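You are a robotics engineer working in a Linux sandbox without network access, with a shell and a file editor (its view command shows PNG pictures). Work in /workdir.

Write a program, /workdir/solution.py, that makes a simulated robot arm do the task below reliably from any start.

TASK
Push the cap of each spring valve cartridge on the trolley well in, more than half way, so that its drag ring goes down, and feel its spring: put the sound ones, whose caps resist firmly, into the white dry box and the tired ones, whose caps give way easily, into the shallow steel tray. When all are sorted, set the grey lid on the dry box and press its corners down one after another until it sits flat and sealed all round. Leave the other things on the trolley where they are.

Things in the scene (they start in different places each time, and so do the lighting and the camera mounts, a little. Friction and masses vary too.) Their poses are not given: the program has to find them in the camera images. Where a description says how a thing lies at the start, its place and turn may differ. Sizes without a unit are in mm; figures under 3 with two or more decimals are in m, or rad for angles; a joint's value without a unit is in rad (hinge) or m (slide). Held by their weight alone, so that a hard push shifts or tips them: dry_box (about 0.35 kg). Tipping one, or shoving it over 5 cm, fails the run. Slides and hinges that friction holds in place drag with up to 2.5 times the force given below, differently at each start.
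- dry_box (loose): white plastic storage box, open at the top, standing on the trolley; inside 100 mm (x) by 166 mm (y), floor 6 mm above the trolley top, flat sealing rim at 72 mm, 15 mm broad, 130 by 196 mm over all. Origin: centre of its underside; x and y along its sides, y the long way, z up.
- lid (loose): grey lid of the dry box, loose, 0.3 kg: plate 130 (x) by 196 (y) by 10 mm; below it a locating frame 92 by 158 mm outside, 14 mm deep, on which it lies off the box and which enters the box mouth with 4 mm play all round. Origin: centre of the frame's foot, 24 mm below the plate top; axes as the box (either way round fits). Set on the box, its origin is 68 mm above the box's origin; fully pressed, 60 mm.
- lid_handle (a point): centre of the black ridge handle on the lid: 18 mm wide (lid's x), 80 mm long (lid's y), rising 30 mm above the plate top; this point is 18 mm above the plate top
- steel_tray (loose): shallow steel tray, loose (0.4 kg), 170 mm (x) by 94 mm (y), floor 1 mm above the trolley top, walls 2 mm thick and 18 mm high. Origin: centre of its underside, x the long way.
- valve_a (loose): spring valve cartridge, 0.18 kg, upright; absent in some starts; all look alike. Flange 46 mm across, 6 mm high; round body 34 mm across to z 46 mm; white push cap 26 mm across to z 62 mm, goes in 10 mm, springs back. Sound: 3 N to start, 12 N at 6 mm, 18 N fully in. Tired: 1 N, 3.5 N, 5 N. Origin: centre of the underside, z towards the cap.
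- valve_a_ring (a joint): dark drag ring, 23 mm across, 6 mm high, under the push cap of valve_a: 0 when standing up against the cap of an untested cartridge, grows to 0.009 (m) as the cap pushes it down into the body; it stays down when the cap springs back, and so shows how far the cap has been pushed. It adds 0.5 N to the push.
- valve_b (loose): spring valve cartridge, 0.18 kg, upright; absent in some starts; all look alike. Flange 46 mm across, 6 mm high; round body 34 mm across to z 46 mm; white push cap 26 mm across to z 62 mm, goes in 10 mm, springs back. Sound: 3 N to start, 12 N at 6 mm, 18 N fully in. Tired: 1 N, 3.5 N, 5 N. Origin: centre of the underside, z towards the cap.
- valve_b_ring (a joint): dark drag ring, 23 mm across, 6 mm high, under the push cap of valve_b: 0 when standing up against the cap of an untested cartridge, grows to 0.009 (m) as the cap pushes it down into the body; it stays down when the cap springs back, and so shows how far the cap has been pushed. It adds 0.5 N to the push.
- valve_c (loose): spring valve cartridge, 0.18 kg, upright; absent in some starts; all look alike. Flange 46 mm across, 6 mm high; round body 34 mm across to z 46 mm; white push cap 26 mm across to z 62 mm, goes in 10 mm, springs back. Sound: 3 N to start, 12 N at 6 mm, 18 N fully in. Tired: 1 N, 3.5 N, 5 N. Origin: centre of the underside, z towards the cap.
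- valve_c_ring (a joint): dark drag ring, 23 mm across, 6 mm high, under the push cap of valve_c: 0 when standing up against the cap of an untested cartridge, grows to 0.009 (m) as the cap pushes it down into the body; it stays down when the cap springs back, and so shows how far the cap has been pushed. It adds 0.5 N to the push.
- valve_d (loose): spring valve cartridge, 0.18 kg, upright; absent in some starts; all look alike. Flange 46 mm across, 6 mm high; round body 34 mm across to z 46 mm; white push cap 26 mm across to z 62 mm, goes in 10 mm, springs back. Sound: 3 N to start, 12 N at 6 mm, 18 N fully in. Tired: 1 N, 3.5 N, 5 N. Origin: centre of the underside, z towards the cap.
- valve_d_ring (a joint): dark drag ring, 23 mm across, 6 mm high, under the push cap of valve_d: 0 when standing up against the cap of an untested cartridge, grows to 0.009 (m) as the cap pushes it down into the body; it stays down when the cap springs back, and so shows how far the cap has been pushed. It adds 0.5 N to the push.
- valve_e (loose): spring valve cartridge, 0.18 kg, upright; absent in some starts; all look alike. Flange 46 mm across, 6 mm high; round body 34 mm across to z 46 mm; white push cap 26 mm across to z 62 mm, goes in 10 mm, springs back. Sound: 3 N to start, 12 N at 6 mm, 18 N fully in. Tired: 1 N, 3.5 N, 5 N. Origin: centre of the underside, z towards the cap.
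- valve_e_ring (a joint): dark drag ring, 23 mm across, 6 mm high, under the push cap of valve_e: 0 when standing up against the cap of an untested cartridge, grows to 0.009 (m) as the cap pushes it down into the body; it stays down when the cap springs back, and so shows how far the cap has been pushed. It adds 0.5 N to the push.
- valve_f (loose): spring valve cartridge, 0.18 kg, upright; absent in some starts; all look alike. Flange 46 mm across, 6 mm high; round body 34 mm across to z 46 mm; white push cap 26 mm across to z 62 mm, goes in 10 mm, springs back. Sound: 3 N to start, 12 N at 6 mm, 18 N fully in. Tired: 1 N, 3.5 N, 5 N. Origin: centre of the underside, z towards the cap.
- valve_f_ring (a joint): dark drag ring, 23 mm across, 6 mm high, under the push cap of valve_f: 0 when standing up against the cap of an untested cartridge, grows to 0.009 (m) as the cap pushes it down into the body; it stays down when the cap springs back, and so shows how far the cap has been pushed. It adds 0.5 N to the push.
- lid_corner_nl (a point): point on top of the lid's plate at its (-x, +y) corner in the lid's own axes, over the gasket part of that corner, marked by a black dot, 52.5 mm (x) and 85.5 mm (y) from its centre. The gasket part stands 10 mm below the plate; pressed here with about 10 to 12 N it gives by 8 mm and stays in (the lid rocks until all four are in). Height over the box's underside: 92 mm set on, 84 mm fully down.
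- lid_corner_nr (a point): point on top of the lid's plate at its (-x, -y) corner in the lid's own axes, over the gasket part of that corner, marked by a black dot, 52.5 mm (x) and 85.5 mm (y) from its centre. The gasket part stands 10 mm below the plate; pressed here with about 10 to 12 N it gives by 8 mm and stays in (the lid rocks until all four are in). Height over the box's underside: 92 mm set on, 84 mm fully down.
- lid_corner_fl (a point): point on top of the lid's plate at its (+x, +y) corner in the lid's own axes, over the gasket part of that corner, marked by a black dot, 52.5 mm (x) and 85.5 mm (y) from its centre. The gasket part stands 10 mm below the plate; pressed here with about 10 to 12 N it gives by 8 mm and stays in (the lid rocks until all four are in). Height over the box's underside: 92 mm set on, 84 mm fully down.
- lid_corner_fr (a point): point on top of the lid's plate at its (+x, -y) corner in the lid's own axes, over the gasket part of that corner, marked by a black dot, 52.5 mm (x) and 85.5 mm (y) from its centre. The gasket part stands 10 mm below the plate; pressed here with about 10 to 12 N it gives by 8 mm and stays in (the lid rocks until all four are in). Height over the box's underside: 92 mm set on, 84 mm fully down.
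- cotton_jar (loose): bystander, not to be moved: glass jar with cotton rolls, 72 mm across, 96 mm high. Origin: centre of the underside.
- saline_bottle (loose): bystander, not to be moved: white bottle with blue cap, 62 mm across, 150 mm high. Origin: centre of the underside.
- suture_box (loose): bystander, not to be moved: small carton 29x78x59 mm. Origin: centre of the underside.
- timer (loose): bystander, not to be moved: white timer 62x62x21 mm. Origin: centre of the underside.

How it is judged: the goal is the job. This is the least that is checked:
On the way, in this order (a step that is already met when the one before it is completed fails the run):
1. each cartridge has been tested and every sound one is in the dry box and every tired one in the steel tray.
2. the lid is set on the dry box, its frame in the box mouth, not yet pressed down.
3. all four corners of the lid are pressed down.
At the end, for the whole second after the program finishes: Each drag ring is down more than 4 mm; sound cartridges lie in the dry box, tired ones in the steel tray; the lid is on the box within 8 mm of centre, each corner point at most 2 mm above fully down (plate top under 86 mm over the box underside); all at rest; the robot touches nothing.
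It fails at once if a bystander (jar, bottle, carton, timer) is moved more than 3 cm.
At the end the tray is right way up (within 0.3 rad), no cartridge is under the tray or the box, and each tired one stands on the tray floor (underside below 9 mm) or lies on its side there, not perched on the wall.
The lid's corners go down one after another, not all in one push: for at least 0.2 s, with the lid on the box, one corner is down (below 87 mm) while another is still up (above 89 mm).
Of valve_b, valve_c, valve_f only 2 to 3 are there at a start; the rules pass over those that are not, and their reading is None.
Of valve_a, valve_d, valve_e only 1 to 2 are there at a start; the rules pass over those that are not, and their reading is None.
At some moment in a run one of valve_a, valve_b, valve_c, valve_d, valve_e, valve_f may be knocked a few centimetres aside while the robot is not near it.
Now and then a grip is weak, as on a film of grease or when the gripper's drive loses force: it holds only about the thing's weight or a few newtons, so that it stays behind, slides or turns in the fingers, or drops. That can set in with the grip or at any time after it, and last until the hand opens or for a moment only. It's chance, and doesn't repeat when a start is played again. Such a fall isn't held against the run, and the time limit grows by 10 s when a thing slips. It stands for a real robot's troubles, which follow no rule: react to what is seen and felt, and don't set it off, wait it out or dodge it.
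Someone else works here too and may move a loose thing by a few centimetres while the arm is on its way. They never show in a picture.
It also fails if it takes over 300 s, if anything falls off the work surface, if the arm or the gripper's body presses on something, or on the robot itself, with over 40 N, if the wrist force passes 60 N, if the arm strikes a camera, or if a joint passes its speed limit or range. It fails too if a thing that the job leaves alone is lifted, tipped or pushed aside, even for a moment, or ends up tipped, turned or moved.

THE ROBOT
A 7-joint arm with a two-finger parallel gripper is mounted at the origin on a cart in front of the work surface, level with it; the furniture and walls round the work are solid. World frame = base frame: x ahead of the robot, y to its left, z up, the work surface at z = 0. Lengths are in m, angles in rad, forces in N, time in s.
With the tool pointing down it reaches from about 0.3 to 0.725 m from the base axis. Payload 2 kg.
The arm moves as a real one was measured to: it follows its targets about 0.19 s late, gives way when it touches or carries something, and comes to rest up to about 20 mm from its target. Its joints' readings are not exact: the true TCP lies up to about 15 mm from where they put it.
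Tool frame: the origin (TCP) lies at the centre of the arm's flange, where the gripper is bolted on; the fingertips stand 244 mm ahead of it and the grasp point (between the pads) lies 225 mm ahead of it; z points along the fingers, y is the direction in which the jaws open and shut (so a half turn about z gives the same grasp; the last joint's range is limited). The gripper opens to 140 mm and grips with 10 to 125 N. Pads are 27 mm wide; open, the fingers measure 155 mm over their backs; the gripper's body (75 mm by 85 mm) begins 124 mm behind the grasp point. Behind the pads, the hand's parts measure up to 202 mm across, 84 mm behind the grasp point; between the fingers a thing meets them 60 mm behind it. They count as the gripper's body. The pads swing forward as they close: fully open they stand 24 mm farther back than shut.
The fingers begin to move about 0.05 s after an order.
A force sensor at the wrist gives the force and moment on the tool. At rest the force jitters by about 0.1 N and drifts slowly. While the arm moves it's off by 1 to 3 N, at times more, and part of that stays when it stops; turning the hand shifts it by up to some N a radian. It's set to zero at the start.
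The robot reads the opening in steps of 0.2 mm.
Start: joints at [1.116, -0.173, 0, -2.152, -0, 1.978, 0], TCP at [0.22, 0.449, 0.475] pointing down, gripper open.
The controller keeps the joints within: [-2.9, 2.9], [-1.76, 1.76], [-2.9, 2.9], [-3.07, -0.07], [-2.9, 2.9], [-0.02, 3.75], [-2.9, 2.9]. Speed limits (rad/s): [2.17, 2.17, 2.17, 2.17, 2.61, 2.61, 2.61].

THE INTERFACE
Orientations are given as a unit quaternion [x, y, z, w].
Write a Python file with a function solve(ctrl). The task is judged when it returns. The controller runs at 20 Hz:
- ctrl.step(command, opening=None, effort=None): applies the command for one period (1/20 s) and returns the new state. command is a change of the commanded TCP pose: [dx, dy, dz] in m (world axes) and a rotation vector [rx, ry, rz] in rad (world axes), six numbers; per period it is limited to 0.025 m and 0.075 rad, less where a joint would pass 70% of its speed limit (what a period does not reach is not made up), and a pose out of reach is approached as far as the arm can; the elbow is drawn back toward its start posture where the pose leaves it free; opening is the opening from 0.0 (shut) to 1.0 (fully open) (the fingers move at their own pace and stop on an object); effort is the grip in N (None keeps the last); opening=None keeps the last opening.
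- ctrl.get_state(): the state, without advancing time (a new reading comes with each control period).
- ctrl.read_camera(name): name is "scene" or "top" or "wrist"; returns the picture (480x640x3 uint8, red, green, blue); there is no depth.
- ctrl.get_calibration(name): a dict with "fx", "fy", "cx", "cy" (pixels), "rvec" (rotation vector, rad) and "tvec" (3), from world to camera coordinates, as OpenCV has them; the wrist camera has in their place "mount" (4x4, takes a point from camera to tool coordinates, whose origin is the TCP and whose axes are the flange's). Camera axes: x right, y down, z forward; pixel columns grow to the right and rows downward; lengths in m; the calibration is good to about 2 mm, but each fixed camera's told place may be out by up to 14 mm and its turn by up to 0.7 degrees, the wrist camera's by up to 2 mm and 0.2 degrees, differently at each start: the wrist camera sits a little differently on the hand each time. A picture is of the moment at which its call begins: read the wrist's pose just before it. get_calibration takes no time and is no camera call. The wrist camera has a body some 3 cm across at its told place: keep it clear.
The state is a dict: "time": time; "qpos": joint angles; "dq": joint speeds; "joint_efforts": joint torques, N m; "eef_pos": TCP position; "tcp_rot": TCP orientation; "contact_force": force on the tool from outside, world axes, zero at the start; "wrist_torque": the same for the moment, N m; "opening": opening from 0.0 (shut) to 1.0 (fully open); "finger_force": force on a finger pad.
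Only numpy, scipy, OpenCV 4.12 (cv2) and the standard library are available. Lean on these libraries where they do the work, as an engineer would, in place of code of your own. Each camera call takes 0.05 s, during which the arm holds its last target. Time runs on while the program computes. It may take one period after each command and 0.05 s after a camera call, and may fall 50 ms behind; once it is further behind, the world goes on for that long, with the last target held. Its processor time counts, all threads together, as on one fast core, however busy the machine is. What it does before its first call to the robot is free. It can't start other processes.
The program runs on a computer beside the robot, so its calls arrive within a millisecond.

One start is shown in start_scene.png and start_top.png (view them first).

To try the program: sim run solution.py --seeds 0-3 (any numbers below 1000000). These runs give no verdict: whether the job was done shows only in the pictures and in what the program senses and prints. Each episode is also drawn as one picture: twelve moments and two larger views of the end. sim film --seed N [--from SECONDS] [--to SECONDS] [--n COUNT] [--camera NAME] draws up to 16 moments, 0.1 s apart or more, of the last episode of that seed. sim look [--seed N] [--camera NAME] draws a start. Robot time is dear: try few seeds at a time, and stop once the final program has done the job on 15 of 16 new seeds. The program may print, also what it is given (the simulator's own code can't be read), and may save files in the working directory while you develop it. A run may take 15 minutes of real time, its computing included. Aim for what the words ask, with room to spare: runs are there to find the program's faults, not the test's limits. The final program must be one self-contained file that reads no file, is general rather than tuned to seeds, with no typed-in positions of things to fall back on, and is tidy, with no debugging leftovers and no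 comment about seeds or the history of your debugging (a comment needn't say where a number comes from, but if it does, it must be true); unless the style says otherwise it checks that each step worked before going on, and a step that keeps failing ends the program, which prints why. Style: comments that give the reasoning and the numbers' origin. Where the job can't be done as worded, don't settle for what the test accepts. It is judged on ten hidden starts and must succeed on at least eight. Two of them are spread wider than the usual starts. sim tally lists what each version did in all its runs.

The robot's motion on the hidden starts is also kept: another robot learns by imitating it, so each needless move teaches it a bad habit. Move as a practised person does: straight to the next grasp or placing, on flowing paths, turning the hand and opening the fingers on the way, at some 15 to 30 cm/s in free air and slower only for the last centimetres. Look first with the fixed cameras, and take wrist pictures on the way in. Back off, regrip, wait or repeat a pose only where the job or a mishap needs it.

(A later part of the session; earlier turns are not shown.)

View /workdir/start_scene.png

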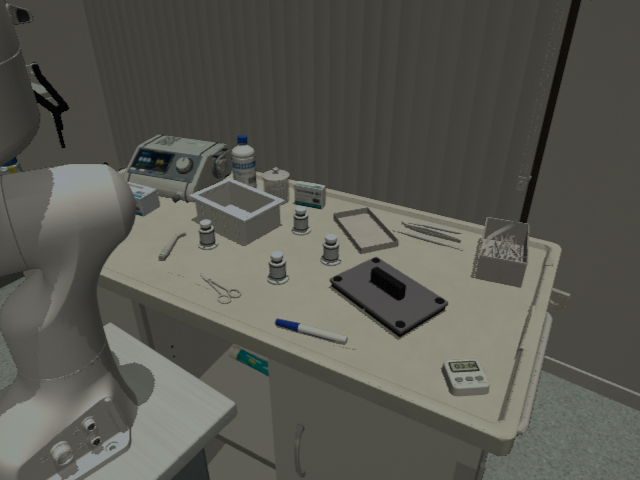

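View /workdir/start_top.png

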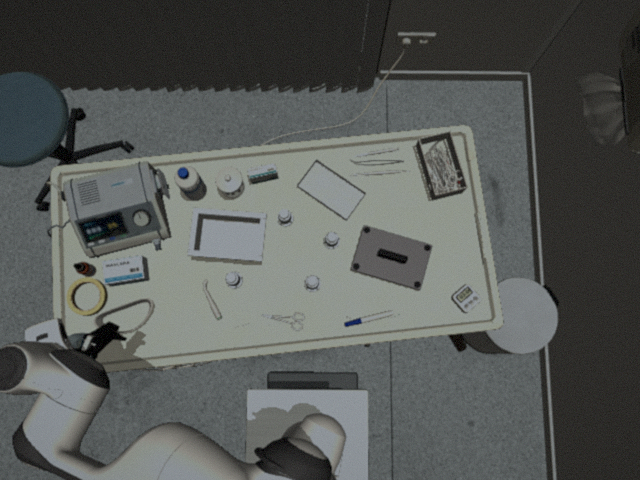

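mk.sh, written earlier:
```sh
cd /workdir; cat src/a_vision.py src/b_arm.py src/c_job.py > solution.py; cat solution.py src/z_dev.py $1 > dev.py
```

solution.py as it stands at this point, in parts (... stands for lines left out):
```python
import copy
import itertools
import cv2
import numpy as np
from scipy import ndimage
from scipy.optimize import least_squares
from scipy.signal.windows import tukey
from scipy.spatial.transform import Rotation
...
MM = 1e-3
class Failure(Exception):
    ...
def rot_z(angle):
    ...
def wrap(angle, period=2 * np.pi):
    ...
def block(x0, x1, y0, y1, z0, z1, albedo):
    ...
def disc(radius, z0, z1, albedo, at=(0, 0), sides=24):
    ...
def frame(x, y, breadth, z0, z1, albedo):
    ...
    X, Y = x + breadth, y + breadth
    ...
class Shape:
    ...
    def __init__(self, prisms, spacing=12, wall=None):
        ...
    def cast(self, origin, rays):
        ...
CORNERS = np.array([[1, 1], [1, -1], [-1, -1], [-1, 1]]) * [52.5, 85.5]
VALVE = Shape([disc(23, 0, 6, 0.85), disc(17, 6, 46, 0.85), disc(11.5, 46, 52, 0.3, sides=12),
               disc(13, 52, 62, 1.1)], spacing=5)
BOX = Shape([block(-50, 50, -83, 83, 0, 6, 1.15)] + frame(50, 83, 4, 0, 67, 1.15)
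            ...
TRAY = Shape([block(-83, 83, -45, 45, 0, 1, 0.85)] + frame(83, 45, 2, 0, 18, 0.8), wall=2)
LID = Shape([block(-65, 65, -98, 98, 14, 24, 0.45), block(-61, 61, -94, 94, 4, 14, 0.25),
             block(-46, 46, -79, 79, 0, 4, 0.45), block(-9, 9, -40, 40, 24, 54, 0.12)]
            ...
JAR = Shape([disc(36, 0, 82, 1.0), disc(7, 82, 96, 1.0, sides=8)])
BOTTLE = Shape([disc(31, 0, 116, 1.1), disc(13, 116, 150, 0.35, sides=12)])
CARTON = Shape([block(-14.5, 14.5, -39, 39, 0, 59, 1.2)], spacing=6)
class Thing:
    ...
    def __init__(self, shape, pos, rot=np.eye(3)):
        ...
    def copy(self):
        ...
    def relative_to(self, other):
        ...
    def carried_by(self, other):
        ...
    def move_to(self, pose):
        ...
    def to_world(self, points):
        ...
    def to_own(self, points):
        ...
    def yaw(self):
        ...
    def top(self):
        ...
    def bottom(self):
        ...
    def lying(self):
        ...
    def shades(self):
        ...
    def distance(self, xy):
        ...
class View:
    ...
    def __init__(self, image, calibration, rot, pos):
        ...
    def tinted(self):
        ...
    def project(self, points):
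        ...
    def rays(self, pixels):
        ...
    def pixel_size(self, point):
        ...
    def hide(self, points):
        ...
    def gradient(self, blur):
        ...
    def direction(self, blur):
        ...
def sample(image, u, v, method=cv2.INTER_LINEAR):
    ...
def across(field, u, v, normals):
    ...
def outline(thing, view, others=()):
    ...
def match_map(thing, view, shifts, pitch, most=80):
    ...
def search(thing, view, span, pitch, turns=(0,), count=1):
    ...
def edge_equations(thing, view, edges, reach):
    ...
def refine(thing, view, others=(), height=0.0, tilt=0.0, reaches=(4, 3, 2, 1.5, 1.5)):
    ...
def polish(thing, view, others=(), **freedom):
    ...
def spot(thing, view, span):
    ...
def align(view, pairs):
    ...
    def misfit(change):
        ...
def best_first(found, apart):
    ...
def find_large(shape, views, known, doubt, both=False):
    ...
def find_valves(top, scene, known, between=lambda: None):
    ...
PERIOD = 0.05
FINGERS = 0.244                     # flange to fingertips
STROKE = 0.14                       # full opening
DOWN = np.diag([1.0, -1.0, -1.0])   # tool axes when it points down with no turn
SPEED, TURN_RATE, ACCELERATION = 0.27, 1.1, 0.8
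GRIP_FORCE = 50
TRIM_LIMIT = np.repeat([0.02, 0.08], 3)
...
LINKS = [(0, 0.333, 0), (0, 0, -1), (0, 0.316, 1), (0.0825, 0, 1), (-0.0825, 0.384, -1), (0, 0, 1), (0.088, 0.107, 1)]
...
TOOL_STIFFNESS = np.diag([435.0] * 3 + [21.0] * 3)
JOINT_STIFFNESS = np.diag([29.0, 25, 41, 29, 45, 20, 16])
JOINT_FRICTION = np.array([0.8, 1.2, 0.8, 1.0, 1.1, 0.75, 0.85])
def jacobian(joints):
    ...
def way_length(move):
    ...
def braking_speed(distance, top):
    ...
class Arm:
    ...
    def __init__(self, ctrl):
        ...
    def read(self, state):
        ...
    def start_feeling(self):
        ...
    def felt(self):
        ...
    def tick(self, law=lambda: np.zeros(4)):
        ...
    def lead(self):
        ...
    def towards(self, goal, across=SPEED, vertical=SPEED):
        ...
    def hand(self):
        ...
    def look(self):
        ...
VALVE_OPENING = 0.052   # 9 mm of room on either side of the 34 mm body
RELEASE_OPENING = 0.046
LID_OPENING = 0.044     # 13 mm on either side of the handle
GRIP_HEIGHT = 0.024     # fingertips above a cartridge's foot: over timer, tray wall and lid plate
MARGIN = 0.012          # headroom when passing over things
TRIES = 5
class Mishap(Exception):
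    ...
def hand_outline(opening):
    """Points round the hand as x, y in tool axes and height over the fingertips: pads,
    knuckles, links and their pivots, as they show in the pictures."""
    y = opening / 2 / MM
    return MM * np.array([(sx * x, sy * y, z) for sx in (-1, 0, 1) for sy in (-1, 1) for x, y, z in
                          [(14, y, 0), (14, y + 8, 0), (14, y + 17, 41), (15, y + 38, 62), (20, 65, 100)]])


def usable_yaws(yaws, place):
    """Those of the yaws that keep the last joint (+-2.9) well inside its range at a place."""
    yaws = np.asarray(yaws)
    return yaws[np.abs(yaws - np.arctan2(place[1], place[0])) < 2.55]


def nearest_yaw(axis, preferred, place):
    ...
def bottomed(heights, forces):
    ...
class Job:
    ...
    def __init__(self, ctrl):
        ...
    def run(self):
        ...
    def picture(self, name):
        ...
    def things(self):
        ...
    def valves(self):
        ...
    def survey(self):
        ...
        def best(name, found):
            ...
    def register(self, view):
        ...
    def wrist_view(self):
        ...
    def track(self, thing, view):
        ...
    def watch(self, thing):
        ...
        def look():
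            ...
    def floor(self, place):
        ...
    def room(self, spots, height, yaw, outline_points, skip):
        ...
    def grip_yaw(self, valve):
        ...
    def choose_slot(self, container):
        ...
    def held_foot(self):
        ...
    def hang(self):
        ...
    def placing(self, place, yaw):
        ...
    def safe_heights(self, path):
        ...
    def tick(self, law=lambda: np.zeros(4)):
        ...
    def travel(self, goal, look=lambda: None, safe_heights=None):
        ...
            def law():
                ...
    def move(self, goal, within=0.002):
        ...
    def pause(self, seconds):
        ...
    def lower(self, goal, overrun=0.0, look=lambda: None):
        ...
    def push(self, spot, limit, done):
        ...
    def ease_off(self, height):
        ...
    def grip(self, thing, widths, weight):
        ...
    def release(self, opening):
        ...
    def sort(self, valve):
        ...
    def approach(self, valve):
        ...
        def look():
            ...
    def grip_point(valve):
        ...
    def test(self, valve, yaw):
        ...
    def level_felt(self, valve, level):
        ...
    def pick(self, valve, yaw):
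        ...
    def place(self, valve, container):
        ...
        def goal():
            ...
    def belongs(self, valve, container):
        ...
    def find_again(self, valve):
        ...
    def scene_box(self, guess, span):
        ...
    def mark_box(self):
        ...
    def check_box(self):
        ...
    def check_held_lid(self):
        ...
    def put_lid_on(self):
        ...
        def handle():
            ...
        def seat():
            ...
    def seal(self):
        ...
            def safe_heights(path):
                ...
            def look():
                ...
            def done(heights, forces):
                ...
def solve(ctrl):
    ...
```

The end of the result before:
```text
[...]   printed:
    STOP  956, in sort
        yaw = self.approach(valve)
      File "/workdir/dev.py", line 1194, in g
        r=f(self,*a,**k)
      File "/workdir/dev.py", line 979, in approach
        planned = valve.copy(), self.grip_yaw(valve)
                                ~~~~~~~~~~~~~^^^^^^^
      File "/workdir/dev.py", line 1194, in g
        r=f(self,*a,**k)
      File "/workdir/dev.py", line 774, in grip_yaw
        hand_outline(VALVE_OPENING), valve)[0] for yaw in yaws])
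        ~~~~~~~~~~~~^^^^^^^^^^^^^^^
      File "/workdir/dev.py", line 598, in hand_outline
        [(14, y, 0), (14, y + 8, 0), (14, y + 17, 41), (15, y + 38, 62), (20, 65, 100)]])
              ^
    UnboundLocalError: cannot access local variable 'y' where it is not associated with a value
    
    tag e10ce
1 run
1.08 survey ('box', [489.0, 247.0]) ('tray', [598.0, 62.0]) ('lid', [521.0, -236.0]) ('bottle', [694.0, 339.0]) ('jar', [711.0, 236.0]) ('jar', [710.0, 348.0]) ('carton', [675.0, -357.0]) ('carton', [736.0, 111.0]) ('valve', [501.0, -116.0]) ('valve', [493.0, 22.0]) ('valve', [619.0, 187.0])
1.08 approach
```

```bash
cd /workdir; python3 - <<'E'
s=open('src/c_job.py').read()
a=s.index("    y = opening / 2 / MM");b=s.index("def usable_yaws")
s=s[:a]+'''    inner = opening / 2 / MM
    parts = [(14, inner, 0), (14, inner + 8, 0), (14, inner + 17, 41), (15, inner + 38, 62), (20, 65, 100)]
    return MM * np.array([(sx * x, sy * y, z) for x, y, z in parts for sx in (-1, 0, 1) for sy in (-1, 1)])


'''+s[b:]
open('src/c_job.py','w').write(s)
E
sh mk.sh; wc -l solution.py src/*; sim run dev.py --seeds 1; cat data/n_*.txt | cut -c1-420
```

```text
  1166 solution.py
   425 src/a_vision.py
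   152 src/b_arm.py
   589 src/c_job.py
    47 src/z_dev.py
  2379 total
seed 1: ran (13.98 s, 0.93 s of it while the program computed)
  peaks (forces smoothed over 0.04 s; joint_speed as a share of its limit): {'wrist_N': 23.98, 'joint_speed': 0.53}
  printed:
    4.6 s: 4.3 N half way in: tired
    11.1 s: 11.8 N half way in: sound
    12.5 s: cartridge: it slipped from the fingers
    STOP todo
    tag e10ce
seed 1 drawn, picture: /workdir/pics/film_28_1.png
1 run
1.03 survey ('box', [489.0, 247.0]) ('tray', [598.0, 62.0]) ('lid', [521.0, -236.0]) ('bottle', [694.0, 339.0]) ('jar', [711.0, 236.0]) ('jar', [710.0, 348.0]) ('carton', [675.0, -357.0]) ('carton', [736.0, 111.0]) ('valve', [501.0, -116.0]) ('valve', [493.0, 22.0]) ('valve', [619.0, 187.0])
1.03 approach
1.03 grip_yaw 0.7860393054646998
2.38    fit valve pic 2 wrist [649.3 161.    3.6] yaw 0.000 [-0. -0.] m 0.75 sh 0.82 tip [457.  290.7 173.2]
2.38    fit valve pic 2 wrist [589.1 187.1   0. ] yaw 0.000 [0. 0.] m 0.00 sh 0.00 tip [457.  290.7 173.2]
2.38 grip_yaw 0.9169389993642745
2.63    fit valve pic 3 wrist [649.9 161.2  -0.5] yaw -0.000 [-0.  0.] m 0.66 sh 1.00 tip [508.  256.6 153.1]
2.63    fit valve pic 3 wrist [592.3 152.    0. ] yaw 0.000 [-0. -0.] m 0.00 sh 0.00 tip [508.  256.6 153.1]
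2.88    fit valve pic 4 wrist [647.1 162.1   1.2] yaw -0.000 [-0.  0.] m 0.58 sh 1.00 tip [563.1 218.  138.6]
2.88    fit valve pic 4 wrist [632.6 111.4  -3.2] yaw -0.000 [-0.  0.] m 0.08 sh 0.98 tip [563.1 218.  138.6]
3.13    fit valve pic 5 wrist [645.3 162.9   3.8] yaw 0.000 [-0.  0.] m 0.59 sh 0.98 tip [616.2 179.9 117.4]
3.13    fit valve pic 5 wrist [593.4 103.4   1.9] yaw 0.000 [-0.  0.] m 0.05 sh 1.00 tip [616.2 179.9 117.4]
3.38    fit valve pic 6 wrist [644.6 163.    5.3] yaw 0.000 [-0.  0.] m 0.58 sh 1.00 tip [639.5 164.7  92.9]
3.38    fit valve pic 6 wrist [633.3 195.7   0.5] yaw 0.000 [-0.  0.] m 0.08 sh 0.73 tip [639.5 164.7  92.9]
3.43 travel None err [-1.8  1.1 57.7 -0.9]
4.18 push [644.6 163.   67.3 916.9] 87.0/0.0 85.2/-0.2 84.3/-0.1 83.6/0.1 82.5/0.4 80.6/0.4 78.1/0.4 75.1/0.5 71.8/0.1 68.9/3.2 66.7/3.9 65.0/4.9 63.5/5.5 62.1/6.1 61.9/9.2 61.7/14.5 lat [-3.  -0.4 14.5]
4.58 pick
5.33 lower False err [-2.7  0.4 -4.4  1.6]
5.53 grip gap 31.2 [ -0.6   1.7 264.8]
5.53 place
5.53 choose_slot (array([44.,  0.,  1.]), np.float64(-0.9999334097512905))
5.68    fit tray pic 7 wrist [619.7  37.    9. ] yaw 1.920 [-0.4  1.4] m 0.66 sh 0.63 tip [644.1 164.6  31.2]
5.68    fit tray pic 7 wrist [567.8  59.6   9.7] yaw 1.719 [-0. -0.] m 0.03 sh 0.25 tip [644.1 164.6  31.2]
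5.68    fit tray pic 7 wrist [628.2  35.3   9.7] yaw 1.904 [0. 0.] m -0.01 sh 0.53 tip [644.1 164.6  31.2]
5.93    fit tray pic 8 wrist [620.1  36.4  11.9] yaw 1.913 [-1.2  0.1] m 0.71 sh 0.67 tip [643.6 163.5  45.6]
5.93    fit tray pic 8 wrist [608.7  69.3  14.2] yaw 1.906 [-1.5  1. ] m 0.55 sh 0.58 tip [643.6 163.5  45.6]
6.18    fit tray pic 9 wrist [620.7  33.1  14.7] yaw 1.903 [-2.7 -1.9] m 0.81 sh 0.71 tip [641.5 158.5 104.9]
6.18    fit tray pic 9 wrist [611.2  60.5  15.1] yaw 1.901 [-2.8 -0.2] m 0.56 sh 0.77 tip [641.5 158.5 104.9]
6.43    fit tray pic 10 wrist [621.   31.4  14.5] yaw 1.900 [-5.6 -2.7] m 0.85 sh 0.89 tip [636.2 138.4 143.7]
6.43    fit tray pic 10 wrist [640.8  37.6  14. ] yaw 1.904 [-2.9 -0.2] m 0.27 sh 0.90 tip [636.2 138.4 143.7]
6.68    fit tray pic 11 wrist [621.2  30.3  13.4] yaw 1.908 [-6.7 -2.7] m 0.83 sh 0.77 tip [618.8  92.9 133.3]
6.68    fit tray pic 11 wrist [608.1  66.   14.9] yaw 1.910 [-5.6 -2.4] m 0.37 sh 0.64 tip [618.8  92.9 133.3]
6.93    fit tray pic 12 wrist [622.1  30.8  11.2] yaw 1.900 [-8.  -2.6] m 0.82 sh 0.73 tip [608.1  75.  107.3]
6.93    fit tray pic 12 wrist [626.   20.7   9.6] yaw 1.900 [-7.5 -2.9] m 0.40 sh 0.73 tip [608.1  75.  107.3]
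6.98 travel None err [-2.4  0.5 60.   6.8]
7.93 lower True err [-0.5  0.2 -2.8  0.6]
8.08 approach
8.08 grip_yaw 1.7023371627617228
8.23    fit valve pic 13 wrist [516.4  -1.5   9.9] yaw 0.000 [-0. -0.] m 0.41 sh 0.96 tip [606.2  74.   28.8]
8.23    fit valve pic 13 wrist [551.   55.7   9.5] yaw 0.000 [-0. -0.] m -0.01 sh 1.00 tip [606.2  74.   28.8]
8.23    fit valve pic 13 wrist [522.7  -4.4   9.3] yaw 0.000 [ 0. -0.] m -0.03 sh 0.96 tip [606.2  74.   28.8]
8.48    fit valve pic 14 wrist [516.   -1.4  10.6] yaw 0.000 [-0. -0.] m 0.48 sh 0.96 tip [606.3  75.3  42.5]
8.48    fit valve pic 14 wrist [549.5  58.7   9.6] yaw 0.000 [-0. -0.] m -0.01 sh 1.00 tip [606.3  75.3  42.5]
8.73    fit valve pic 15 wrist [515.8  -2.    9.9] yaw 0.000 [-0. -0.] m 0.49 sh 1.00 tip [607.4  74.5  89.3]
8.73    fit valve pic 15 wrist [565.9  59.6   9.6] yaw 0.000 [-0. -0.] m 0.00 sh 1.00 tip [607.4  74.5  89.3]
8.98    fit valve pic 16 wrist [516.   -2.    9.2] yaw 0.000 [-0. -0.] m 0.45 sh 1.00 tip [589.   55.1 105.1]
8.98    fit valve pic 16 wrist [547.1  41.5   9.7] yaw 0.000 [-0. -0.] m 0.06 sh 1.00 tip [589.   55.1 105.1]
9.23    fit valve pic 17 wrist [516.   -2.5  10.3] yaw 0.000 [-0. -0.] m 0.49 sh 1.00 tip [556.1  28.1  99.3]
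9.23    fit valve pic 17 wrist [572.2  42.2   9.6] yaw 0.000 [-0. -0.] m 0.09 sh 0.94 tip [556.1  28.1  99.3]
9.48    fit valve pic 18 wrist [515.9  -2.6  10.2] yaw 0.000 [-0. -0.] m 0.58 sh 1.00 tip [527.8   7.2 100.5]
9.48    fit valve pic 18 wrist [536.3  23.5   9.8] yaw 0.000 [-0. -0.] m 0.02 sh 1.00 tip [527.8   7.2 100.5]
9.58 travel None err [  0.8   3.4  60.8 -42.3]
10.58 push [ 515.9   -2.6   72.2 1702.3] 95.0/0.0 92.6/-0.5 90.3/-0.3 88.4/0.3 86.4/0.5 84.0/0.4 81.3/-0.1 78.5/-0.3 75.8/-0.4 73.0/0.0 70.2/0.2 67.7/5.5 66.5/7.6 66.0/8.6 65.8/8.6 65.4/9.3 64.6/10.8 63.4/12.8 61.9/14.6 60.5/16.0 59.4/29.7 lat [-3.6  0.2 29.7]
11.08 pick
11.83 lower False err [-2.7  0.1 -1.9  1.6]
12.03 grip gap 31.2 [ -0.1   0.8 266.3]
12.03 place
12.03 choose_slot (array([  0., -52.,   6.]), np.float64(1.5707963267948966))
12.53 find_again
```

```bash
cd /workdir; cat > lg.py <<'E'
exec(open('dv.py').read())
d=pickle.load(open(f'data/r_{sys.argv[1]}.pkl','rb'));a,b=map(float,sys.argv[2:4]);st=int(sys.argv[4]) if len(sys.argv)>4 else 1
for l in [l for l in d['log'] if a<=l['time']<=b][::st]:
    r=Rotation.from_quat(l['tcp_rot']).as_matrix();tip=l['eef_pos']+.244*r[:,2]
    print('%.2f'%l['time'],l['ref'][:3]*1e3,tip*1e3,r[:2,2]*1e3,'F',l['contact_force'],l['trim'][:3]*1e3,'gap %.1f ff %.1f'%(l['opening']*140,l['finger_force']))
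E
python3 lg.py e10ce 4 8.2 ; python3 lg.py e10ce 11.7 13;  sim film --seed 1 --from 11 --to 13.9 --n 8 --camera scene
```

```text
4.03 [644.6 163.   47.9] [644.8 163.6  63.5] [1.3 1.4] F [-0.8 -0.1  5.1] [-0.5  0.5  0.8] gap -0.0 ff 2.5
4.08 [644.6 163.   43.9] [644.8 163.6  62.1] [1.5 1.4] F [-0.6 -0.   5.8] [-0.7  0.6  0.8] gap -0.0 ff 2.8
4.13 [644.6 163.   39.9] [645.  163.6  61.9] [2.3 1.3] F [-2.2 -0.7  8.9] [-0.9  0.7  0.8] gap -0.0 ff 3.7
4.18 [644.6 163.   35.9] [644.8 163.6  61.7] [1.8 1.3] F [-2.8 -0.9 14.2] [-1.4  0.6  0.8] gap -0.0 ff 6.8
4.23 [644.6 163.   38.5] [644.8 163.6  61.5] [1.5 1.3] F [-3.3 -1.2 17.8] [-2.   0.5  0.8] gap -0.0 ff 8.9
4.28 [644.6 163.   43.7] [644.7 163.6  61.5] [1.5 1.1] F [-2.9 -0.6 17.1] [-2.7  0.4  0.8] gap -0.0 ff 8.7
4.33 [644.6 163.   51.5] [644.6 163.6  61.7] [1.3 0.5] F [-0.9 -0.1 13.7] [-3.3  0.3  0.8] gap -0.0 ff 7.0
4.38 [644.6 163.   58. ] [644.4 163.6  61.8] [ 0.9 -0.3] F [1.9 0.5 7.8] [-3.5  0.4  0.8] gap 0.0 ff 4.0
4.43 [644.6 163.   63.3] [644.4 163.6  62. ] [ 1.  -1.3] F [2.1 0.3 4.4] [-3.2  0.6  0.8] gap 0.0 ff 2.4
4.48 [644.6 163.   67.4] [644.6 163.7  62.3] [ 1.1 -2.1] F [ 1.6 -0.1  3.7] [-2.8  0.8  0.8] gap 0.0 ff 2.2
4.53 [644.6 163.   70.5] [644.7 163.7  63.2] [ 1.2 -2.4] F [ 0.8 -0.4  3. ] [-2.5  0.8  0.8] gap 0.0 ff 2.0
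4.58 [644.6 163.   72.7] [644.7 163.7  64.7] [ 1.1 -2.1] F [ 0.6 -0.7  2.9] [-2.4  0.8  0.8] gap 0.0 ff 1.7
4.63 [644.6 163.   72.7] [644.7 163.6  66.6] [ 0.9 -1.3] F [ 0.9 -0.7  2.2] [-2.4  0.8  0.7] gap 0.0 ff 1.2
4.68 [644.6 163.   72.7] [643.8 164.3  68.6] [-1.3  0.8] F [-1.   0.4  2. ] [-2.4  0.8  0.6] gap 9.8 ff 0.9
4.73 [644.6 163.   70.1] [643.5 165.4  70.1] [-1.5  3.5] F [-0.9  0.5  1.9] [-2.4  0.8  0.6] gap 22.3 ff 0.7
4.78 [644.6 163.   64.9] [643.5 166.2  70.7] [-1.   5.1] F [0.1 0.6 0.9] [-2.3  0.7  0.6] gap 34.9 ff 0.0
4.83 [644.6 163.   57.3] [643.4 166.1  70.3] [-1.4  4.4] F [-0.3  0.3  0.8] [-2.3  0.6  0.7] gap 47.4 ff 0.0
4.88 [644.6 163.   51.1] [643.7 165.6  69.1] [-0.1  3.3] F [ 0.1 -0.   1.3] [-2.2  0.5  0.7] gap 51.8 ff 0.0
4.93 [644.6 163.   46.1] [644.1 165.   66.5] [2.  2.6] F [-0.3 -0.   1.3] [-2.2  0.5  0.7] gap 52.0 ff 0.0
4.98 [644.6 163.   42.2] [644.  164.2  62.3] [3.2 2. ] F [-0.6 -0.8  1.5] [-2.2  0.4  0.8] gap 52.0 ff 0.0
5.03 [644.6 163.   39.3] [643.6 163.5  56.9] [3.1 1.6] F [-0.3 -0.3  1. ] [-2.2  0.4  0.8] gap 52.0 ff 0.0
5.08 [644.6 163.   37.2] [643.  163.   50.9] [1.9 1.1] F [-0.7  0.3  0.2] [-2.1  0.4  0.7] gap 52.0 ff 0.0
5.13 [644.6 163.   35.8] [642.4 162.7  44.9] [0.2 0.6] F [ 0.2 -0.   0. ] [-2.1  0.4  0.7] gap 52.0 ff 0.0
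5.18 [644.6 163.   34.9] [641.9 162.7  39.4] [-1.5  0. ] F [-0.4 -0.1 -0. ] [-2.1  0.4  0.8] gap 52.0 ff 0.0
5.23 [644.6 163.   34.4] [641.8 162.8  34.8] [-2.6 -0.4] F [-0.1  0.8 -0.9] [-2.   0.5  0.8] gap 52.0 ff 0.0
5.28 [644.6 163.   34.1] [641.9 163.1  31.4] [-3.  -0.7] F [-0.3 -0.  -1.2] [-1.9  0.5  1. ] gap 52.0 ff 0.0
5.33 [644.6 163.   33.9] [642.  163.4  29.3] [-3.  -0.8] F [-0.4  0.2 -0.8] [-1.8  0.4  1.2] gap 52.0 ff 0.0
5.38 [644.6 163.   33.9] [641.9 163.7  28.4] [-3.3 -0.7] F [-0.2  0.  -0.6] [-1.7  0.4  1.5] gap 52.0 ff 0.0
5.43 [644.6 163.   33.9] [642.  163.9  28.5] [-3.2 -0.4] F [-0.5 -0.2 -0.1] [-1.6  0.4  1.9] gap 42.2 ff 0.0
5.48 [644.6 163.   33.9] [642.5 164.2  29.2] [-2.3  0.1] F [-3.4 -0.9 -0.8] [-1.5  0.3  2.2] gap 31.5 ff 50.6
5.53 [644.6 163.   33.9] [643.7 164.5  30.5] [-0.2  1.1] F [ 0.3  0.2 -1. ] [-1.4  0.2  2.6] gap 31.2 ff 49.0
5.58 [644.6 163.   36.5] [644.2 164.7  31. ] [0.3 1.7] F [-0.1  0.2 -1.4] [-1.3  0.1  2.8] gap 31.2 ff 49.0
5.63 [644.6 163.   41.7] [644.1 164.6  31.2] [-0.5  2. ] F [-0.1  0.2 -2. ] [-1.3  0.1  3. ] gap 31.2 ff 49.0
5.73 [644.6 163.   59.9] [643.7 164.   32.8] [-3.   1.3] F [-0.5  0.2 -2.4] [-1.3  0.   3.1] gap 31.2 ff 49.0
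5.78 [644.6 163.   72.9] [643.7 163.8  34.9] [-3.5  1.2] F [-0.1 -0.2 -3.7] [-1.3  0.   3.2] gap 31.2 ff 49.0
5.83 [643.5 160.7  85.9] [643.6 163.6  38.8] [-5.2  0.3] F [-0.4 -0.2 -4.7] [-1.3  0.   3.2] gap 31.2 ff 49.0
5.88 [642.3 158.3  97.4] [643.6 163.5  45.6] [-7.  -0.6] F [-0.5  0.3 -4.8] [-1.3  0.   3.3] gap 31.2 ff 49.0
5.98 [640.  153.4 115.9] [644.1 163.1  66.9] [-5.8 -0.2] F [-1.2 -0.3 -2.8] [-1.3 -0.   3.3] gap 31.2 ff 49.0
6.03 [639.9 153.3 123.1] [644.  162.3  79.3] [-2.7  1.6] F [ 0.5 -0.  -1.5] [-1.3 -0.   3.4] gap 31.2 ff 49.0
6.08 [638.7 150.8 128.9] [643.  160.7  92. ] [-0.7  2.7] F [ 0.7 -0.1 -2. ] [-1.3 -0.   3.5] gap 31.2 ff 49.0
6.13 [636.4 146.  133.5] [641.5 158.5 104.9] [-0.2  3.7] F [ 0.3  0.7 -1.8] [-1.3 -0.   3.5] gap 31.2 ff 49.0
6.23 [628.8 129.2 139.6] [638.6 153.2 127.6] [2.5 5.1] F [-0.8  0.9 -0.2] [-1.3 -0.1  3.5] gap 31.2 ff 49.0
6.28 [624.2 118.7 141.5] [637.8 150.  135.8] [4.6 5.6] F [-0.7  1.1 -0.1] [-1.3 -0.1  3.4] gap 31.2 ff 49.1
6.33 [620.2 109.7 141.2] [637.9 145.5 141.2] [9.9 5.5] F [ 0.1  2.  -0.1] [-1.3 -0.1  3.4] gap 31.2 ff 49.1
6.38 [616.8 102.  139.7] [636.2 138.4 143.7] [10.6  3.8] F [ 0.1  1.8 -0.1] [-1.3 -0.   3.3] gap 31.2 ff 49.1
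6.48 [611.8  89.6 135.8] [629.5 119.2 142.1] [ 4.2 -0.1] F [ 0.1 -0.6 -1.8] [-1.3 -0.1  3.2] gap 31.2 ff 49.1
6.53 [610.1  85.2 131.2] [625.7 109.7 139.5] [-0.3 -1. ] F [-0.  -0.  -1.6] [-1.4 -0.1  3.2] gap 31.2 ff 49.1
6.58 [608.7  81.8 123.9] [622.1 100.9 136.5] [-3.1 -1. ] F [-0.4 -0.2 -1.2] [-1.5 -0.1  3.2] gap 31.2 ff 49.0
6.63 [607.7  79.3 114.2] [618.8  92.9 133.3] [-4.2 -0.7] F [ 0.2 -0.9 -1.4] [-1.5 -0.1  3.2] gap 31.2 ff 49.0
6.73 [606.5  75.7  98.3] [613.4  81.  125.3] [-2.1  0.5] F [-0.7 -2.2 -0.9] [-1.6  0.   3.3] gap 31.2 ff 49.0
6.78 [606.2  74.8  92.2] [611.2  77.6 120.1] [-1.7  0.4] F [-1.1 -0.9 -1. ] [-1.6  0.1  3.3] gap 31.2 ff 49.0
6.83 [606.   74.2  87.2] [609.8  75.9 114.2] [0.2 0.2] F [-0.3 -0.4 -1.8] [-1.7  0.1  3.3] gap 31.2 ff 49.0
6.88 [605.8  73.8  83.4] [608.1  75.  107.3] [ 1.7 -0.3] F [-0.  -0.2 -1.7] [-1.7  0.2  3.3] gap 31.2 ff 49.0
6.98 [606.6  73.9  77.5] [604.5  74.5  93. ] [ 0.2 -2. ] F [-0.6 -0.2 -2.6] [-1.7  0.2  3.3] gap 31.2 ff 49.0
7.03 [606.7  74.   72.4] [603.2  74.3  86.8] [-1.8 -3.1] F [-0.6  0.  -2.8] [-1.7  0.2  3.3] gap 31.2 ff 49.0
7.08 [606.8  74.   64.6] [602.7  74.1  81.7] [-2.8 -4.2] F [-0.9  0.1 -1.9] [-1.6  0.2  3.3] gap 31.2 ff 49.0
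7.13 [606.9  74.   58. ] [603.1  73.7  77.1] [-2.3 -5.2] F [-0.9  0.5 -1.2] [-1.6  0.1  3.4] gap 31.2 ff 49.0
7.18 [606.9  74.   52.7] [604.1  73.2  72.6] [-0.7 -5.9] F [-0.8  0.2 -2. ] [-1.5  0.1  3.4] gap 31.2 ff 49.0
7.23 [606.9  74.   48.5] [605.1  72.8  67.9] [ 1.2 -6.1] F [-0.  -0.4 -1.9] [-1.5  0.1  3.5] gap 31.2 ff 49.0
7.28 [606.9  74.   45.3] [605.8  72.7  62.9] [ 2.1 -5.1] F [-0.1 -0.7 -1.8] [-1.5  0.1  3.5] gap 31.2 ff 49.0
7.33 [606.9  74.   43.1] [606.1  72.9  57.7] [ 2.  -3.6] F [-0.4 -0.2 -1.6] [-1.4  0.1  3.5] gap 31.2 ff 49.0
7.38 [606.9  74.   41.3] [606.   73.1  52.7] [ 1.  -2.2] F [-0.5 -0.5 -1.8] [-1.4  0.1  3.5] gap 31.2 ff 49.0
7.43 [606.9  74.   39.6] [605.7  73.2  48.1] [-0.2 -1.5] F [-0.2  0.1 -2.1] [-1.4  0.1  3.5] gap 31.2 ff 49.0
7.48 [606.9  74.   37.8] [605.4  73.3  43.9] [-1.3 -1.5] F [-0.3  0.  -2. ] [-1.4  0.1  3.5] gap 31.2 ff 49.0
7.53 [606.9  74.   36.1] [605.3  73.5  40.5] [-1.9 -1.6] F [-0.5 -0.2 -2.5] [-1.3  0.1  3.5] gap 31.2 ff 49.0
7.58 [606.9  74.   34.3] [605.3  73.7  37.9] [-2.1 -1.6] F [-0.4 -0.1 -2.2] [-1.3  0.1  3.6] gap 31.2 ff 49.0
7.63 [606.9  74.   32.6] [605.4  73.9  35.9] [-1.8 -1.5] F [-0.1  0.  -2.4] [-1.2  0.1  3.7] gap 31.2 ff 49.0
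7.68 [606.9  74.   30.8] [605.6  74.1  34.6] [-1.3 -1.3] F [ 0.  -0.4 -1.9] [-1.2  0.1  3.8] gap 31.2 ff 49.0
7.73 [606.9  74.   29.1] [605.8  74.2  33.6] [-0.6 -1.1] F [-0.   0.  -1.6] [-1.2  0.1  3.9] gap 31.2 ff 49.0
7.78 [606.9  74.   27.3] [606.   74.3  32.9] [ 0.1 -0.8] F [-0.  -0.3 -1.4] [-1.1  0.1  4. ] gap 31.2 ff 49.0
7.83 [606.9  74.   25.6] [606.2  74.3  32.2] [ 0.7 -0.5] F [-0.2  0.1 -1.2] [-1.1  0.1  4. ] gap 31.2 ff 49.0
7.88 [606.9  74.   23.8] [606.2  74.2  31.2] [ 1.2 -0.3] F [-0.  -0.1 -1.4] [-1.1  0.1  4. ] gap 31.2 ff 49.0
7.93 [606.9  74.   22.7] [606.4  74.2  30.2] [ 1.8 -0. ] F [-3.2  0.7  9.5] [-1.  0.  4.] gap 31.5 ff 50.4
7.98 [606.9  74.   30.2] [606.3  74.3  30.2] [1.8 0.2] F [-1.9 -0.5  5.2] [-1.  0.  4.] gap 31.2 ff 49.6
8.03 [606.9  74.   30.2] [606.6  74.2  29.7] [2.5 0.4] F [-0.1 -0.1  0.3] [-0.9  0.   4. ] gap 41.3 ff 0.0
8.08 [606.9  74.   30.2] [606.3  74.1  29.1] [1.6 0.4] F [ 0.  -0.1  0.2] [-0.8  0.   4. ] gap 45.8 ff 0.0
8.13 [606.9  74.   32.8] [606.2  74.   28.8] [1.2 0.3] F [0.1 0.  0.2] [-0.7  0.   4.1] gap 46.1 ff 0.0
8.18 [606.9  74.   38. ] [606.2  74.   28.8] [1.2 0.3] F [-0.1 -0.1  0.5] [-0.7  0.   4.2] gap 51.8 ff 0.0
11.73 [515.9  -2.6  32.2] [512.7  -2.8  35.5] [-4.6 -1.9] F [ 0.8  0.7 -1.1] [-0.6  0.3  3.6] gap 52.0 ff 0.0
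11.78 [515.9  -2.6  31.8] [512.9  -2.7  31.9] [-5.3 -2.2] F [ 0.9  1.  -1.1] [-0.5  0.3  3.7] gap 52.0 ff 0.0
11.83 [515.9  -2.6  31.6] [513.2  -2.6  29.5] [-5.1 -2.4] F [ 0.7  0.7 -0.3] [-0.5  0.3  3.8] gap 52.0 ff 0.0
11.88 [515.9  -2.6  31.6] [513.5  -2.5  28.2] [-4.7 -2.4] F [ 0.7  0.9 -0.6] [-0.4  0.3  4. ] gap 52.0 ff 0.0
11.93 [515.9  -2.6  31.6] [513.7  -2.5  28. ] [-4.2 -2.3] F [ 0.7  0.7 -0.1] [-0.3  0.2  4.3] gap 42.2 ff 0.0
11.98 [515.9  -2.6  31.6] [514.4  -2.6  28.6] [-2.6 -2.2] F [-3.4 -0.1  2.4] [-0.3  0.2  4.5] gap 31.2 ff 50.2
12.03 [515.9  -2.6  31.6] [515.2  -2.6  29.7] [-0.7 -1.9] F [ 1.9  0.6 -1. ] [-0.2  0.2  4.7] gap 31.2 ff 49.0
12.08 [515.9  -2.6  34.2] [515.3  -2.6  29.8] [-0.3 -1.5] F [ 1.   0.5 -2.1] [-0.2  0.1  4.9] gap 31.2 ff 49.0
12.13 [515.9  -2.6  39.4] [515.3  -2.5  29.8] [-0.3 -0.8] F [ 0.9  0.6 -2.1] [-0.1  0.1  5. ] gap 31.2 ff 49.0
12.18 [516.1  -0.   47.2] [515.   -2.5  30.3] [-1.8 -0.2] F [ 0.5  0.8 -2.9] [-0.1  0.1  5.1] gap 31.2 ff 48.8
12.23 [516.4   5.2  57.6] [514.4  -2.4  31.9] [-5.   0.1] F [ 0.1  1.  -3. ] [-0.1  0.1  5.1] gap 31.2 ff 48.8
12.28 [516.8  12.9  70.6] [514.1  -1.8  34.9] [-7.9  0.5] F [ 0.4 -0.  -3.5] [-0.1  0.1  5.1] gap 32.4 ff 26.6
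12.33 [517.3  23.3  83.9] [514.4  -0.1  39.9] [-10.3   1.3] F [ 0.9 -1.  -4. ] [-0.1  0.1  5.2] gap 32.4 ff 24.3
12.38 [517.9  34.2  95.5] [515.2   3.5  47.2] [-11.9   2.5] F [ 0.8 -0.8 -4.4] [-0.1  0.1  5.2] gap 32.4 ff 23.4
12.43 [518.4  43.1 105.6] [516.4   9.1  57. ] [-12.4   4. ] F [ 0.5 -1.6 -3. ] [-0.1  0.1  5.2] gap 32.4 ff 21.2
12.48 [518.8  50.7 114.3] [518.1  16.8  69. ] [-11.3   5.4] F [ 0.1 -0.3 -2.4] [-0.1  0.1  5.3] gap 32.4 ff 16.6
12.53 [519.1  56.9 121.6] [519.7  26.1  82.2] [-8.8  6.4] F [ 0.6  0.  -0.9] [-0.2  0.1  5.3] gap 22.6 ff 40.3
picture: /workdir/pics/part_0_1.png
```

View /workdir/pics/part_0_1.png

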